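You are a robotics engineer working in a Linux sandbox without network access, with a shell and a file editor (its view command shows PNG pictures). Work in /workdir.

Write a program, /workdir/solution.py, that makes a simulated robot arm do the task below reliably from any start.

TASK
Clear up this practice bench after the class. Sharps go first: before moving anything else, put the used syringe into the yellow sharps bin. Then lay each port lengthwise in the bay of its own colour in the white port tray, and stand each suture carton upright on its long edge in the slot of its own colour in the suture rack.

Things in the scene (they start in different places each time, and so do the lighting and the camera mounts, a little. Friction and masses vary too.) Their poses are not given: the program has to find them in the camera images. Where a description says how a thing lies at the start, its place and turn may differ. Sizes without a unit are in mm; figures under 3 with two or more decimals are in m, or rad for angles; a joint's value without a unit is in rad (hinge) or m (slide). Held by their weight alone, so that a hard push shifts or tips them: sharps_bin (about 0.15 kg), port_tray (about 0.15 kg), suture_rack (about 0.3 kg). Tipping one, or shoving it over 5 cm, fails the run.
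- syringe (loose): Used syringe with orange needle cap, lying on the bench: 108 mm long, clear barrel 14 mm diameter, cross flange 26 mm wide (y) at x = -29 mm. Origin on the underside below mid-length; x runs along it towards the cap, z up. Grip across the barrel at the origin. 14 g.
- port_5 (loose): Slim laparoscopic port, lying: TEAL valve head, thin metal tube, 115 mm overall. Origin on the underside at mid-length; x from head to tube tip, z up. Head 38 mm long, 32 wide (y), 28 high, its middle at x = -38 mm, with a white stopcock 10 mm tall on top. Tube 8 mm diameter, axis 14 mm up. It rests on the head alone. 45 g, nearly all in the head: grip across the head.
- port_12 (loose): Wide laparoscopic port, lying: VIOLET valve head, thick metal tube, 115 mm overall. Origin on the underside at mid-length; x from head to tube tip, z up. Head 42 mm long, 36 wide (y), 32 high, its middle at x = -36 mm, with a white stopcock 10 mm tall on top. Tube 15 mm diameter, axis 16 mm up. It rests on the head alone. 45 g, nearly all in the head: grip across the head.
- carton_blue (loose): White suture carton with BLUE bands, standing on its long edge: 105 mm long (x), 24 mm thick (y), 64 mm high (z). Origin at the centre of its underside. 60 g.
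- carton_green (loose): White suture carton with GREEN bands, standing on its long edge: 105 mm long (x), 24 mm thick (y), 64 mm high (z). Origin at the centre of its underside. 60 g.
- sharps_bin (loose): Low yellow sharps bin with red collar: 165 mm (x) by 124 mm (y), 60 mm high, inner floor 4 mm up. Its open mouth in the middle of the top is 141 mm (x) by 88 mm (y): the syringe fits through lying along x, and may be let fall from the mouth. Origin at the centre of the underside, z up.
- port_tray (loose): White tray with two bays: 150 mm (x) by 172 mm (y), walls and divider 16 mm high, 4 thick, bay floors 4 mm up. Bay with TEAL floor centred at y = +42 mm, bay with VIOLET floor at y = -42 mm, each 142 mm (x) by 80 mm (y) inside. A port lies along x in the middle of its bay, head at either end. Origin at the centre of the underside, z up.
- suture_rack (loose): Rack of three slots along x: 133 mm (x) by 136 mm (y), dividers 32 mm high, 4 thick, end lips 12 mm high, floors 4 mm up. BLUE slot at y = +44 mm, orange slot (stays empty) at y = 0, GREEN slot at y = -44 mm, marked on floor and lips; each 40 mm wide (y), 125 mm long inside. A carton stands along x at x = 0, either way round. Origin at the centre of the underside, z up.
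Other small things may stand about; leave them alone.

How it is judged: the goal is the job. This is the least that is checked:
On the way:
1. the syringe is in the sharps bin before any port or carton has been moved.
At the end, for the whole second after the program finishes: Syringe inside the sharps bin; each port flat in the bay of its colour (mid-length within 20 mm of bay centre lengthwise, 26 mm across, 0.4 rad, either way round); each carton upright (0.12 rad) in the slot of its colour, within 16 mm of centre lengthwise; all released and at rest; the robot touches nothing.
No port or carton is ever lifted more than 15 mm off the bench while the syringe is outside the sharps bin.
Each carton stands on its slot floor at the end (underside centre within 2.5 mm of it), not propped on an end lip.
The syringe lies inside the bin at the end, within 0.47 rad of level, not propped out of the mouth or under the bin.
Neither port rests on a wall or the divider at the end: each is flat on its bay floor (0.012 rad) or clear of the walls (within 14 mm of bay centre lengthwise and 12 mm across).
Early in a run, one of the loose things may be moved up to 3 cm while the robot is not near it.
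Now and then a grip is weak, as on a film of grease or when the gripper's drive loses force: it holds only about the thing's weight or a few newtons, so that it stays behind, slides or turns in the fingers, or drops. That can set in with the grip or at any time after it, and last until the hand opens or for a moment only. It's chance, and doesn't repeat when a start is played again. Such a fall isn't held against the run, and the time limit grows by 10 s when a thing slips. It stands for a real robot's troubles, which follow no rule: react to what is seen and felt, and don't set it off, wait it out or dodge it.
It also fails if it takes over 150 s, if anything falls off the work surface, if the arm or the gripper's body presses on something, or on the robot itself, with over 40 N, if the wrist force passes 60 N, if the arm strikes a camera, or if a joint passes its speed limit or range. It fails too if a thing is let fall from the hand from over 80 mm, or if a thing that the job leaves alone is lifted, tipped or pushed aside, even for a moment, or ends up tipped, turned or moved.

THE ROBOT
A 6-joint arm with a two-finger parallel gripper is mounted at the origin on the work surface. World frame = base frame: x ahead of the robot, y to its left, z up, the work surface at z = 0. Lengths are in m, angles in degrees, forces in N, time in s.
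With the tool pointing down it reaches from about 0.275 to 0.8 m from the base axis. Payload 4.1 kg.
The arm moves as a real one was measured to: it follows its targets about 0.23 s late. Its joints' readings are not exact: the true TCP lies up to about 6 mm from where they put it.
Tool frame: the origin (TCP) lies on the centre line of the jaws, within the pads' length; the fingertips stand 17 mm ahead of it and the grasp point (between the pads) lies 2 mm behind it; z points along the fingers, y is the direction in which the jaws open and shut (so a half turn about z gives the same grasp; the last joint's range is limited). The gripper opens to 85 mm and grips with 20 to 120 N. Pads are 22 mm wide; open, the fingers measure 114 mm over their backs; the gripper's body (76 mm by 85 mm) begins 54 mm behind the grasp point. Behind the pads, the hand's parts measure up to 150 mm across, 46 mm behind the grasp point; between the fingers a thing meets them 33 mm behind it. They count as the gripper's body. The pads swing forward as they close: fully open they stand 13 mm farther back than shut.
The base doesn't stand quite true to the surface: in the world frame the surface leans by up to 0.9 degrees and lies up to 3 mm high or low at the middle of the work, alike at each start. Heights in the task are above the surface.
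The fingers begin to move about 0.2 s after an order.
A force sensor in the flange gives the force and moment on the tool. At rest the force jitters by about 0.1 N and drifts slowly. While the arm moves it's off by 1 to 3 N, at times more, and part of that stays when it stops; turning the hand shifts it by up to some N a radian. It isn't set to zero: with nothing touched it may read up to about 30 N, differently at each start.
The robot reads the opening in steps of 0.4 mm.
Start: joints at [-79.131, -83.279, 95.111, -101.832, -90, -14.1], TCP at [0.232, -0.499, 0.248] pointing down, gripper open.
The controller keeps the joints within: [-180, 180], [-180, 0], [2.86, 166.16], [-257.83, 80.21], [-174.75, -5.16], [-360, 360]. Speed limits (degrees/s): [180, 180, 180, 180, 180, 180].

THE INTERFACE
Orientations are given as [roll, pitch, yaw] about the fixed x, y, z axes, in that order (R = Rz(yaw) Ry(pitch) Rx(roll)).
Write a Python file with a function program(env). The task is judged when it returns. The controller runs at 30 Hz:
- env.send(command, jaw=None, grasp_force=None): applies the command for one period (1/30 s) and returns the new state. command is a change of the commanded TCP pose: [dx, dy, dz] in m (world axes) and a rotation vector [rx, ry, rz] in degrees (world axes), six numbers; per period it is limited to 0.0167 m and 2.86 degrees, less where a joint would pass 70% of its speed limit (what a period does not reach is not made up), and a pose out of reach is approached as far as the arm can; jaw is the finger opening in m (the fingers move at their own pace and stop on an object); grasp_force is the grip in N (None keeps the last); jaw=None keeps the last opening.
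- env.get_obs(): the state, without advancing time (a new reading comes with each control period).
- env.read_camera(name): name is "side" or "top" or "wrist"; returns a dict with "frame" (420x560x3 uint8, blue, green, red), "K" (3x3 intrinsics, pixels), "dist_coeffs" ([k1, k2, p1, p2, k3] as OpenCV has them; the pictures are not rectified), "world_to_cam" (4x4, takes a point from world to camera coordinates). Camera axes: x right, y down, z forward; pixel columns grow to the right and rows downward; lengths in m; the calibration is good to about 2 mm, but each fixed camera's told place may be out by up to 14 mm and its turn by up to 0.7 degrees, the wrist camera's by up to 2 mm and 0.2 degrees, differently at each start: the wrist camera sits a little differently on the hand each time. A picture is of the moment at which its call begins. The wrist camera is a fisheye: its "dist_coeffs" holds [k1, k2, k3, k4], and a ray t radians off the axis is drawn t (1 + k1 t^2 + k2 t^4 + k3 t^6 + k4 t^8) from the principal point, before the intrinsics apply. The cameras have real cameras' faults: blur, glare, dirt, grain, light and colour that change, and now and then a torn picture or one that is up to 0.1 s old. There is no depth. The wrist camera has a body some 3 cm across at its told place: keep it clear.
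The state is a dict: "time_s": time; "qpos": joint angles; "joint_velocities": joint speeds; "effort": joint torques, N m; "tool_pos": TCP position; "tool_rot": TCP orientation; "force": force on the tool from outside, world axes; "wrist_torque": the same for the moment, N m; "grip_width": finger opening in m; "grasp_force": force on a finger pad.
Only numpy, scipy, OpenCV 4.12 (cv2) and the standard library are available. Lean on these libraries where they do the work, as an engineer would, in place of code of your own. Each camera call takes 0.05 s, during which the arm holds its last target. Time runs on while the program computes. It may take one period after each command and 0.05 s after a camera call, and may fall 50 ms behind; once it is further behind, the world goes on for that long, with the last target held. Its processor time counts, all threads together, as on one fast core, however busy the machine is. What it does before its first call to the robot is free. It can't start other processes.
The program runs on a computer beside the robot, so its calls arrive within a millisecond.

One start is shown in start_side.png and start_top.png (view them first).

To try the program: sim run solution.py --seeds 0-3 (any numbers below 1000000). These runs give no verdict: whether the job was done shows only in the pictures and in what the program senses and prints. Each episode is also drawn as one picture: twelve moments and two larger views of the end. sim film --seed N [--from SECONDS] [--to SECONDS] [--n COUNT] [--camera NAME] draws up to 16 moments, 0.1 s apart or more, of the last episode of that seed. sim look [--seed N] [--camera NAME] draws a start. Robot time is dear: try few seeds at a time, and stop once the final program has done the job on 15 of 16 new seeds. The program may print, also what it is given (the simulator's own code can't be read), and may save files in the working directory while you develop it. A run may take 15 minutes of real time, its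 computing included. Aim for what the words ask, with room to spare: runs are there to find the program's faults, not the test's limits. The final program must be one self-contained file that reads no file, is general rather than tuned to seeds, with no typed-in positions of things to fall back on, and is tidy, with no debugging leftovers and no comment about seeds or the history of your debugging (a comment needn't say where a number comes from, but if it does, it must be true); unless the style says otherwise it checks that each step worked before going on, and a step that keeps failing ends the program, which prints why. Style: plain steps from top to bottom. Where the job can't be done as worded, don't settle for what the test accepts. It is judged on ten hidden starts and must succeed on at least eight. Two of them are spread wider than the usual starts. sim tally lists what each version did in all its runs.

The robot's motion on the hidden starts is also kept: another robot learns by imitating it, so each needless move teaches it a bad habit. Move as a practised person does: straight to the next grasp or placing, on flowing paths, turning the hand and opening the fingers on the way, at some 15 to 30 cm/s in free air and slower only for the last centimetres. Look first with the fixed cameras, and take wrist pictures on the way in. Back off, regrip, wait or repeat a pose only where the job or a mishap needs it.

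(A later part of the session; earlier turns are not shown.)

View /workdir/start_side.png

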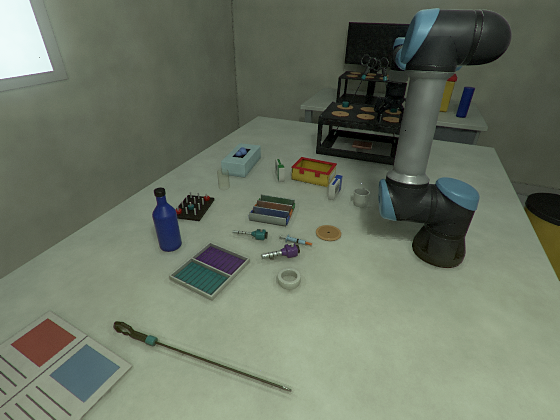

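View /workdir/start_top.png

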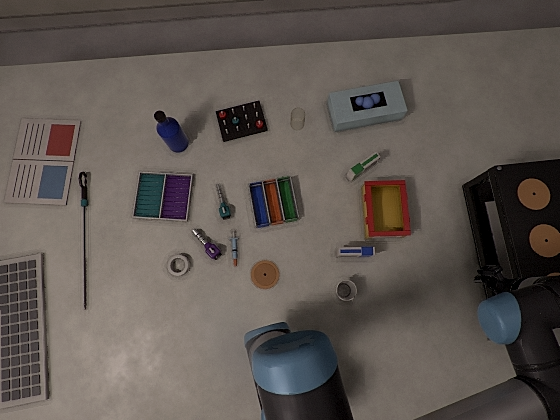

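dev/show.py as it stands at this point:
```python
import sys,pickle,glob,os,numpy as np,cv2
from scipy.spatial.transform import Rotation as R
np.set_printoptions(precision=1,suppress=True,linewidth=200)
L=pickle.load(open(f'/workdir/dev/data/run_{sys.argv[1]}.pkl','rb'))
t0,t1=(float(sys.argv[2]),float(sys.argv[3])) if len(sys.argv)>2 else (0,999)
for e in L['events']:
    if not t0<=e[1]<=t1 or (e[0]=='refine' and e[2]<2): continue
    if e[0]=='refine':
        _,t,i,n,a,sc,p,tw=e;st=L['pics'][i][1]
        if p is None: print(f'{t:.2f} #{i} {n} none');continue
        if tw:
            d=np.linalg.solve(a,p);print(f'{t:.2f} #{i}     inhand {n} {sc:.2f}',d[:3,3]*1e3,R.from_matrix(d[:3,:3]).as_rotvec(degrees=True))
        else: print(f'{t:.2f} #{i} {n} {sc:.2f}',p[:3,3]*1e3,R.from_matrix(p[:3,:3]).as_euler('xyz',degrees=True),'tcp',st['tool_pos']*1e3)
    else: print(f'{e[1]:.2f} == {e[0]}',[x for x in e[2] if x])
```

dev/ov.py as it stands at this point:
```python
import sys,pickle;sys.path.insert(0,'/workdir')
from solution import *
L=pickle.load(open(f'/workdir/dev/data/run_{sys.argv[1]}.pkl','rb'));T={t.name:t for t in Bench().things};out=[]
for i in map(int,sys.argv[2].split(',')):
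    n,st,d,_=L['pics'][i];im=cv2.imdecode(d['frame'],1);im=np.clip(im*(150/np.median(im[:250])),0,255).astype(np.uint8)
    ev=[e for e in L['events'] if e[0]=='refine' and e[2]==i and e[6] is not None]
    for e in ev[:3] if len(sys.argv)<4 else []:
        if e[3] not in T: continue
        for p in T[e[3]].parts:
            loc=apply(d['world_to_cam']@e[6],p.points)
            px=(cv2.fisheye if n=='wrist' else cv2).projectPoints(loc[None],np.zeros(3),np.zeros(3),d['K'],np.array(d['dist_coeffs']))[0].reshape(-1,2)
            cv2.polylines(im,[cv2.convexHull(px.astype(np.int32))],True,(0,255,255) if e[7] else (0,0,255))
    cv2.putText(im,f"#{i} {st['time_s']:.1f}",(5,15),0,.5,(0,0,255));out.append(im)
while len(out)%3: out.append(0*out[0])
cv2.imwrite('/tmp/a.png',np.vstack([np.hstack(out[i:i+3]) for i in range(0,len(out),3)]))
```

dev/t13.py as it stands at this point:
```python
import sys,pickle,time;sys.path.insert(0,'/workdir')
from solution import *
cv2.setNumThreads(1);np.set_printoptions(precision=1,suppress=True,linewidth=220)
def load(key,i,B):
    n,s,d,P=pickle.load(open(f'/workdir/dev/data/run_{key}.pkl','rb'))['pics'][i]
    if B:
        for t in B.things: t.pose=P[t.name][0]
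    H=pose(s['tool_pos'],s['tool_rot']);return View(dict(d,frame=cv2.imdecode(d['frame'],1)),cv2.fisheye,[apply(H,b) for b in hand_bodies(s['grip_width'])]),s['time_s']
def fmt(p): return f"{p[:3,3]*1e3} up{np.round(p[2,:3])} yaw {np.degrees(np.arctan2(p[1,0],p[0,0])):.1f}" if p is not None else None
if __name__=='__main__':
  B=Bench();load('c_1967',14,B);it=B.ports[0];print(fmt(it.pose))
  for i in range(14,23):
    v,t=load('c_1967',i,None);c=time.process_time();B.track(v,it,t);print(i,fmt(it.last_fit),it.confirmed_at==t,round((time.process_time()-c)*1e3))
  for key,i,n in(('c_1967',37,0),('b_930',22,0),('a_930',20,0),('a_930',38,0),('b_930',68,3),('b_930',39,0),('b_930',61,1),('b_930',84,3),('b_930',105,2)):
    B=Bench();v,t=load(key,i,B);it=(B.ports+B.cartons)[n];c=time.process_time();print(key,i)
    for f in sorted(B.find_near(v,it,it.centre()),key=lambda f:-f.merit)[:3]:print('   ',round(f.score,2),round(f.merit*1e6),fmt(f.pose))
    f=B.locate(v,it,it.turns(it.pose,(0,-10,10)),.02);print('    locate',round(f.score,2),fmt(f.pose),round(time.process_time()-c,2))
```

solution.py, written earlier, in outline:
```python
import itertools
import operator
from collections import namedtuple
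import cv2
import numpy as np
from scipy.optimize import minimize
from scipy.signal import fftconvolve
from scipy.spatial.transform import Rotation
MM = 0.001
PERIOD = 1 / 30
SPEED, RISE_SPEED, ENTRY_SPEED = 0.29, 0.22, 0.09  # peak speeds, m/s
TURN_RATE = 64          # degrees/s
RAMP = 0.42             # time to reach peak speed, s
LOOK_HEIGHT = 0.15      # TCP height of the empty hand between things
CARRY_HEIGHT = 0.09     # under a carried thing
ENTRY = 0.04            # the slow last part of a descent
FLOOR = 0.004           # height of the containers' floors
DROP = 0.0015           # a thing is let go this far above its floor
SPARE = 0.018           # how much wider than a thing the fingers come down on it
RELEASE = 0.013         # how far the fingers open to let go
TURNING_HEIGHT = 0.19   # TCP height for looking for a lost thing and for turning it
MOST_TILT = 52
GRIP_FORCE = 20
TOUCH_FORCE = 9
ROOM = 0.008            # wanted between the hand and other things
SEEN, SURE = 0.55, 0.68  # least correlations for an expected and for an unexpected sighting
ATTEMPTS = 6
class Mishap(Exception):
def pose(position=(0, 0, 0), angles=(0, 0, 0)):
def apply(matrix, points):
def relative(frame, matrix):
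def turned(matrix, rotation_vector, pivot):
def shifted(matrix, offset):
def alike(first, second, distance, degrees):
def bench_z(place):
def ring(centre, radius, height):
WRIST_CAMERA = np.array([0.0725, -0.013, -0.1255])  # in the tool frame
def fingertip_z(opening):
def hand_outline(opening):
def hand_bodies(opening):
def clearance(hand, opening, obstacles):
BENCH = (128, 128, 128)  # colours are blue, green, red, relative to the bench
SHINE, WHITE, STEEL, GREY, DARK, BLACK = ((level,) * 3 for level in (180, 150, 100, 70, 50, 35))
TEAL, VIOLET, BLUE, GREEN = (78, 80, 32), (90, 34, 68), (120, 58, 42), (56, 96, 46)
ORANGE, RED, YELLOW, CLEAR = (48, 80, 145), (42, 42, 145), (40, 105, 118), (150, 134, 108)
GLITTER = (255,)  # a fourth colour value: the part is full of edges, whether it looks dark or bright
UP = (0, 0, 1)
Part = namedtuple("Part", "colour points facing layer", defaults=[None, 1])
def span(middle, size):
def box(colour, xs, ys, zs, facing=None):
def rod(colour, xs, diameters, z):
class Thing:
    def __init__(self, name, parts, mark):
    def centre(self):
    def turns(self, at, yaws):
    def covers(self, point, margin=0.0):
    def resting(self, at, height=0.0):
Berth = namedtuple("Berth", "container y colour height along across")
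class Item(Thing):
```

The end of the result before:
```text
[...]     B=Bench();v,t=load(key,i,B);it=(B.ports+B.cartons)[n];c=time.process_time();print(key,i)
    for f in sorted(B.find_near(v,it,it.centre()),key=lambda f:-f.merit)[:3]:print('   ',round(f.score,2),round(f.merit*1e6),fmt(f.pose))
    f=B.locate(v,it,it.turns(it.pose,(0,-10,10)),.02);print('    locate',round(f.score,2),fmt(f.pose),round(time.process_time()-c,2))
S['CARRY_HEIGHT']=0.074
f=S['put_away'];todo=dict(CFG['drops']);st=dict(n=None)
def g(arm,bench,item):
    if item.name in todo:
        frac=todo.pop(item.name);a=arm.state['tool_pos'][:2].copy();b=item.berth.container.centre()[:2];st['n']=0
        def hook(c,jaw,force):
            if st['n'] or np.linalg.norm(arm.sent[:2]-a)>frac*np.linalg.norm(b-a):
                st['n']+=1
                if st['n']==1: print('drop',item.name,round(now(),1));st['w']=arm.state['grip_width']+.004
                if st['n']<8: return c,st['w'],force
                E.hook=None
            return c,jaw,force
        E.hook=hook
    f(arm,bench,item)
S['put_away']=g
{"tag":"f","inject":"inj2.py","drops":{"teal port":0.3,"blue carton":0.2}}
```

```bash
cd /workdir && sed -n 777,833p solution.py; echo ......; sed -n 1098,1200p solution.py
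```

```bash
cd /workdir && python3 dev/show.py f_-6488 8 19
```

```text
    def supported(self, item, at):
        """Whether a pose off the bench has a container under it, and one on the bench has none."""
        centre = apply(at, item.body.mean(0))
        raised = apply(at, item.points)[:, 2].min() - bench_z(centre) > FLOOR / 2
        return bool(self.container_under(centre, 0.01)) if raised else not self.container_under(centre, -0.005)

    def fits_anywhere(self, view, item, error):
        """Fits of the item in every attitude on the open bench, from a camera that is out by `error`."""
        self.hide_things(view, error, item)
        rough = [fit_at(view, item, spot, 0.04, attitude)
                 for spot in colour_spots(view, item, 2) for attitude in item.attitudes]
        fits = [refine(view, item, fit.pose) for fit in sorted(rough, key=by_score)[-5:]]
        return [fit._replace(pose=shifted(fit.pose, error)) for fit in fits if fit.score > SEEN]

    def find_again(self, view, item, place):
        """Whether a wrist picture shows the lost item; it is sought first near the place."""
        fits = [fit for fit in self.fits_near(view, item, place) if fit.score > SEEN]
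        if all(fit.score < SURE for fit in fits):
            fits += self.fits_anywhere(view, item, np.zeros(2))
        if fits:
            item.pose = max(fits, key=lambda fit: fit.merit * fit.score ** 4).pose
        return bool(fits)

    def rough_place(self, env, item):
        """Where the fixed cameras see the lost item, if they do."""
        fits = [fit for camera in ("top", "side")
                for fit in self.fits_anywhere(View(env.read_camera(camera)), item, self.survey_error)]
        return apply(max(fits, key=by_score).pose, item.middle) if fits else None


def in_berth(item):
    berth = item.berth
    local = relative(berth.container.pose, item.pose)
    x, y = apply(local, item.middle)[:2]
    lengthwise = abs(local[0, 0]) > np.cos(0.25) or item.name == "syringe"
    return (item.upright() and lengthwise and abs(x) < berth.along and abs(y - berth.y) < berth.across
            and local[2, 3] < FLOOR + 0.01)


# ---------------------------------------------------------------- choosing where the hand goes

# The hand's pose in the frame of the place it is bound for, its opening, and the price of this choice.
Option = namedtuple("Option", "grip opening price")


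def grasps(item):
    """Ways to take an upright item from above: plainly, or narrow and leaning where there is little room."""
    middle, top, width = item.body.mean(0), item.body[:, 2].max(), np.ptp(item.body[:, 1])
    options = []
    for flip, lean, spare in itertools.product((0, 180), (0, *item.leans, *np.negative(item.leans)), (SPARE, 0.010)):
        opening = width + spare
        tips = max(top - item.depth, 1.2 * MM + (opening / 2 + 0.008) * np.sin(np.radians(abs(lean))))
        grip = (pose((*middle[:2], (tips + top) / 2), (180 + lean, 0, flip))
                @ pose((0, 0, (top - tips) / 2 - fingertip_z(width))))
        options.append(Option(grip, opening, abs(lean) / 6 + (0.7 if spare < SPARE else 0)))
    return options

......
def recover(arm, bench, item):
    """After a mishap: frees the hand, finds the item, and stands it up if it has fallen over."""
    bench.surveyed.pop(item, None)
    if arm.held_width:
        set_down(arm, bench, item, (arm.hand() @ item.in_hand)[2, :3])
    elif arm.jaw == 0 and arm.state["grasp_force"] > GRIP_FORCE / 10:
        open_fingers(arm)
    slipped = item.in_hand is not None
    place = apply(arm.hand() @ item.in_hand, item.middle) if slipped else item.centre()
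    item.in_hand = None
    arm.rise(max(arm.goal[2], LOOK_HEIGHT - 0.03))
    arm.jaw = np.ptp(item.body[:, 1]) + SPARE
    arm.wait(lambda: arm.within(0.015), 1)
    stayed_behind = slipped and item.upright() and bench.find_in_place(arm.look()[0], item)
    if not stayed_behind:
        look_for(arm, bench, item, place)
        stand_up(arm, bench, item)


def clear_away(arm, bench, item):
    """Puts one item in its place, trying again after a mishap."""
    for attempt in range(ATTEMPTS):
        try:
            if attempt:
                recover(arm, bench, item)
                if in_berth(item):
                    return
            pick_up(arm, bench, item)
            put_away(arm, bench, item)
            check_berth(arm, bench, item)
            return
        except Mishap as mishap:
            print(f"{arm.state['time_s']:.1f} s, {item.name}: {mishap}.")
    raise Mishap(f"the {item.name} could not be put away in {ATTEMPTS} attempts")


def next_item(arm, bench, waiting):
    """The nearest port, or else carton; but a carton that crowds a port goes before it."""
    def rank(item):
        plain = grasps(item)[0]
        others = [thing for thing in bench.things if thing is item or thing not in waiting]
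        room = clearance(item.pose @ plain.grip, plain.opening, bench.obstacles(item.centre(), *others))
        return room < ROOM, item in bench.cartons, np.linalg.norm(item.centre()[:2] - arm.goal[:2])
    return min(waiting, key=rank)


def program(env):
    bench = Bench()
    arm = Arm(env)
    try:
        bench.survey(env)
        clear_away(arm, bench, bench.syringe)
        waiting = bench.ports + bench.cartons
        while waiting:
            item = next_item(arm, bench, waiting)
            clear_away(arm, bench, item)
            item.stowed = True
            waiting.remove(item)
        print("The bench is clear.")
    except Mishap as mishap:
        print(f"Stopped: {mishap}.")
    arm.wait(lambda: arm.within(5 * MM), 2)
```

```text
8.21 == enter []
8.91 == let_go ['syringe']
8.91 #14 syringe 0.90 [ 577.1 -392.    13.2] [ 0.   0.  -5.9] tcp [ 581.3 -393.6   85.3]
8.91 == check_berth ['syringe']
10.39 #15 violet port 0.66 [432.1 -15.8   6.1] [   0.     0.  -127.8] tcp [ 493.9 -117.5  150.5]
10.47 #15 blue carton none
10.57 #16 violet port 0.68 [432.3 -15.6   6.1] [   0.     0.  -126.4] tcp [479.1 -72.  150.4]
10.76 #17 violet port 0.71 [430.2 -15.1   6.1] [   0.     0.  -129.1] tcp [467.1 -34.2 150.2]
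10.94 #18 violet port 0.61 [470.8  34.4   6.1] [ 0.   0.  50.8] tcp [459.   -5.9 149.1]
11.12 #19 violet port 0.60 [470.5  34.1   6.1] [ 0.   0.  51.5] tcp [455.3   8.1 140.9]
11.31 #20 violet port 0.60 [471.6  36.8   6.1] [ 0.   0.  51.6] tcp [454.   12.  122.1]
11.49 #21 violet port 0.59 [470.4  35.8   6.1] [ 0.   0.  51.8] tcp [451.4   9.6  98.9]
11.68 #22 violet port 0.59 [471.1  36.9   6.1] [ 0.   0.  52.6] tcp [449.    6.8  80.2]
12.36 == enter []
12.69 == close_on ['violet port']
14.09 #23 port tray 0.94 [568.2 304.6   7.3] [0.  0.  6.1] tcp [502.1 151.9 108.2]
14.28 #24 port tray 0.95 [567.  303.3   7.3] [0.  0.  5.9] tcp [517.8 197.  108.2]
14.46 #25 port tray 0.93 [563.4 302.1   7.3] [0.  0.  5.8] tcp [529.3 231.9 108.1]
14.64 #26 port tray 0.93 [563.  302.6   7.3] [0. 0. 6.] tcp [534.5 251.2 106.3]
14.82 #27 port tray 0.93 [562.2 302.4   7.3] [0. 0. 6.] tcp [533.4 256.1  96.6]
15.57 == enter []
16.41 == let_go ['violet port']
16.41 #28 violet port 0.15 [569.7 261.2  11.5] [-0.   0.   4.7] tcp [530.3 256.9  83.1]
16.56 #29 violet port 0.16 [571.2 265.2  11.5] [-0.   0.  10.9] tcp [530.6 257.  110.2]
16.71 #30 violet port 0.13 [572.1 262.2  11.5] [-0.   0.   5.8] tcp [530.5 256.9 130.1]
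16.86 #31 violet port 0.12 [571.8 262.   11.5] [-0.   0.   5.6] tcp [530.2 256.9 142.1]
17.01 #32 violet port 0.12 [571.8 261.8  11.5] [-0.   0.   5.2] tcp [530.  256.8 147.5]
17.99 #33 violet port 0.52 [501.2 252.3  11.9] [   0.     0.  -170.9] tcp [545.4 258.4 188.5]
17.99 #33 violet port 0.52 [504.8 253.2  23.9] [   0.    0. -171.] tcp [545.4 258.4 188.5]
17.99 #33 violet port 0.46 [573.  268.1  69. ] [ 16.9 -90.    0. ] tcp [545.4 258.4 188.5]
17.99 #33 violet port 0.47 [577.2 269.6  81. ] [ 16.3 -90.    0. ] tcp [545.4 258.4 188.5]
17.99 #33 violet port none
17.99 #33 violet port none
17.99 #33 violet port none
17.99 #33 violet port none
17.99 #33 violet port none
<sys>:0: UserWarning: Gimbal lock detected. Setting third angle to zero since it is not possible to uniquely determine all angles.
```

```bash
cd /workdir && python3 dev/ov.py f_-6488 15,17,18,20,22,33
```

View /tmp/a.png

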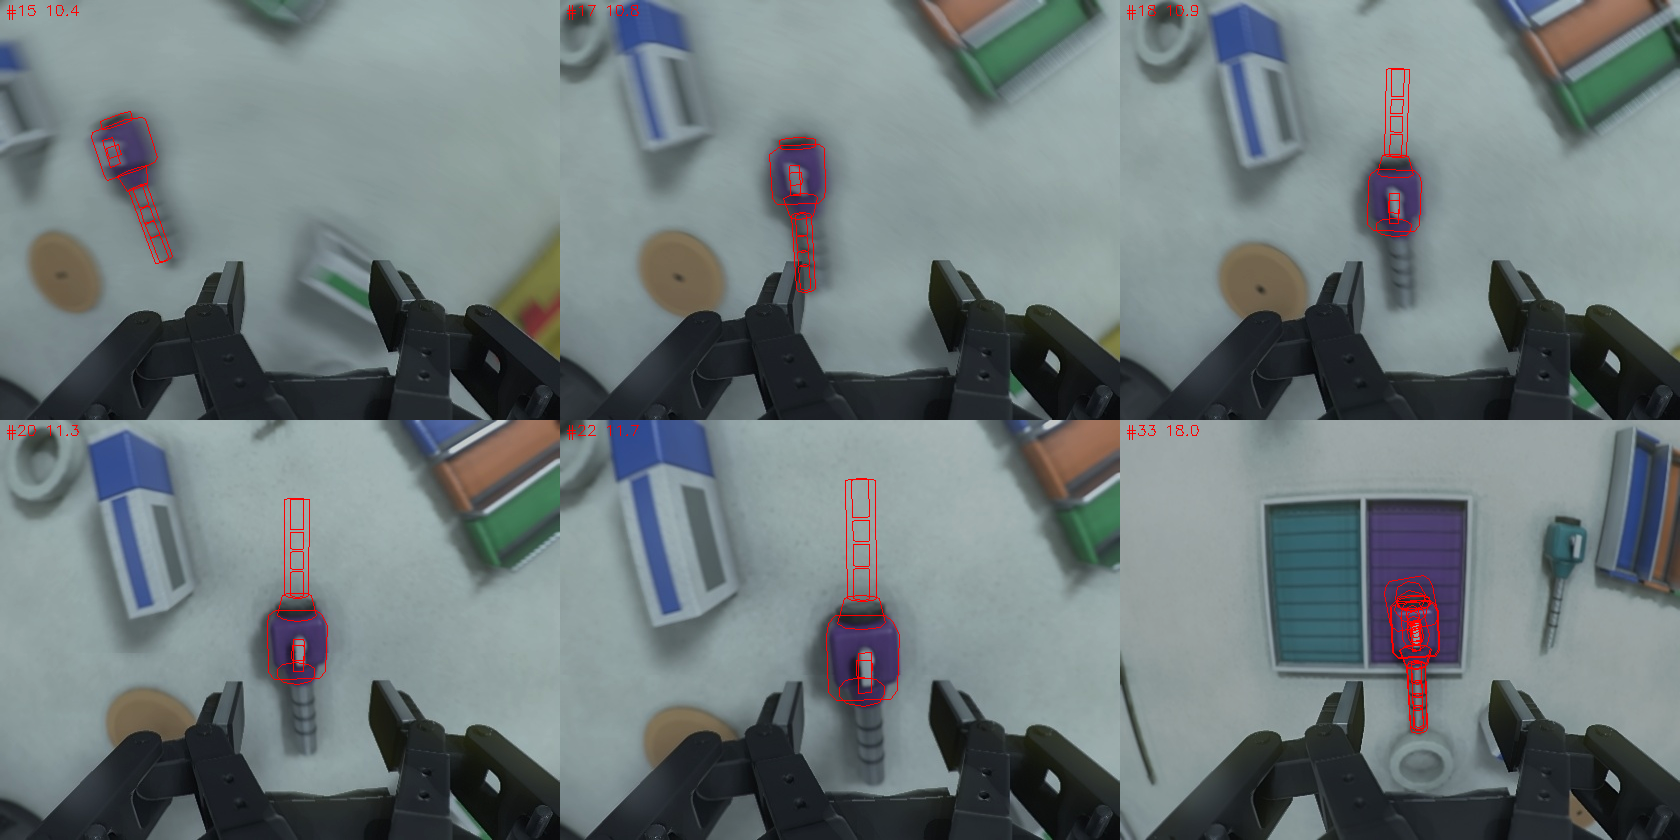

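```bash
cd /workdir && cat > dev/t15.py <<'E'
from t13 import *
import solution as S
B=Bench();load('f_-6488',15,B);it=B.ports[0]
true=pose((.4307,-.0155,.0061),(0,0,-128.5));rows=[]
for i in (17,18,20,22):
    v,t=load('f_-6488',i,None);row=[]
    for g in it.turns(true,(0,180)):
        r=search(v,it,[g],.016,BENCH,1.0);f=refine(v,it,r.pose);print(i,round(r.score,2),round(r.merit*1e6),round(f.score,2),round(f.merit*1e6),fmt(f.pose))
    f=refine(v,it,search(v,it,[true],.016,BENCH,1.0).pose)
    w=Window(v,it,f.pose,it.cell);p,s=w.observed();m=w.expected(w.paint(w.canvas(BENCH),it,f.pose))
    for im in (p,m):
        rows.append(np.hstack([cv2.resize(np.clip((im[...,k]-np.median(im[...,k]))*400+128,0,255).astype(np.uint8),(400,150)) for k in range(4)]))
cv2.imwrite('/tmp/a.png',np.vstack(rows))
E
cd dev && python3 t15.py
```

View /tmp/a.png

```text
17 0.69 197 0.71 215 [430.1 -14.8   6.1] up[0. 0. 1.] yaw -129.4
17 0.58 175 0.59 181 [469.1  33.4   6.1] up[0. 0. 1.] yaw 52.3
18 0.64 200 0.69 258 [433.8 -18.    6.1] up[0. 0. 1.] yaw -121.7
18 0.58 204 0.6 231 [470.2  34.6   6.1] up[0. 0. 1.] yaw 51.6
20 0.62 276 0.68 381 [434.1 -16.8   6.1] up[0. 0. 1.] yaw -122.4
20 0.59 294 0.6 308 [471.2  36.3   6.1] up[0. 0. 1.] yaw 51.3
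22 0.59 293 0.64 387 [433.5 -17.5   6.1] up[0. 0. 1.] yaw -122.5
22 0.57 421 0.59 449 [471.   36.    6.1] up[0. 0. 1.] yaw 51.6
```

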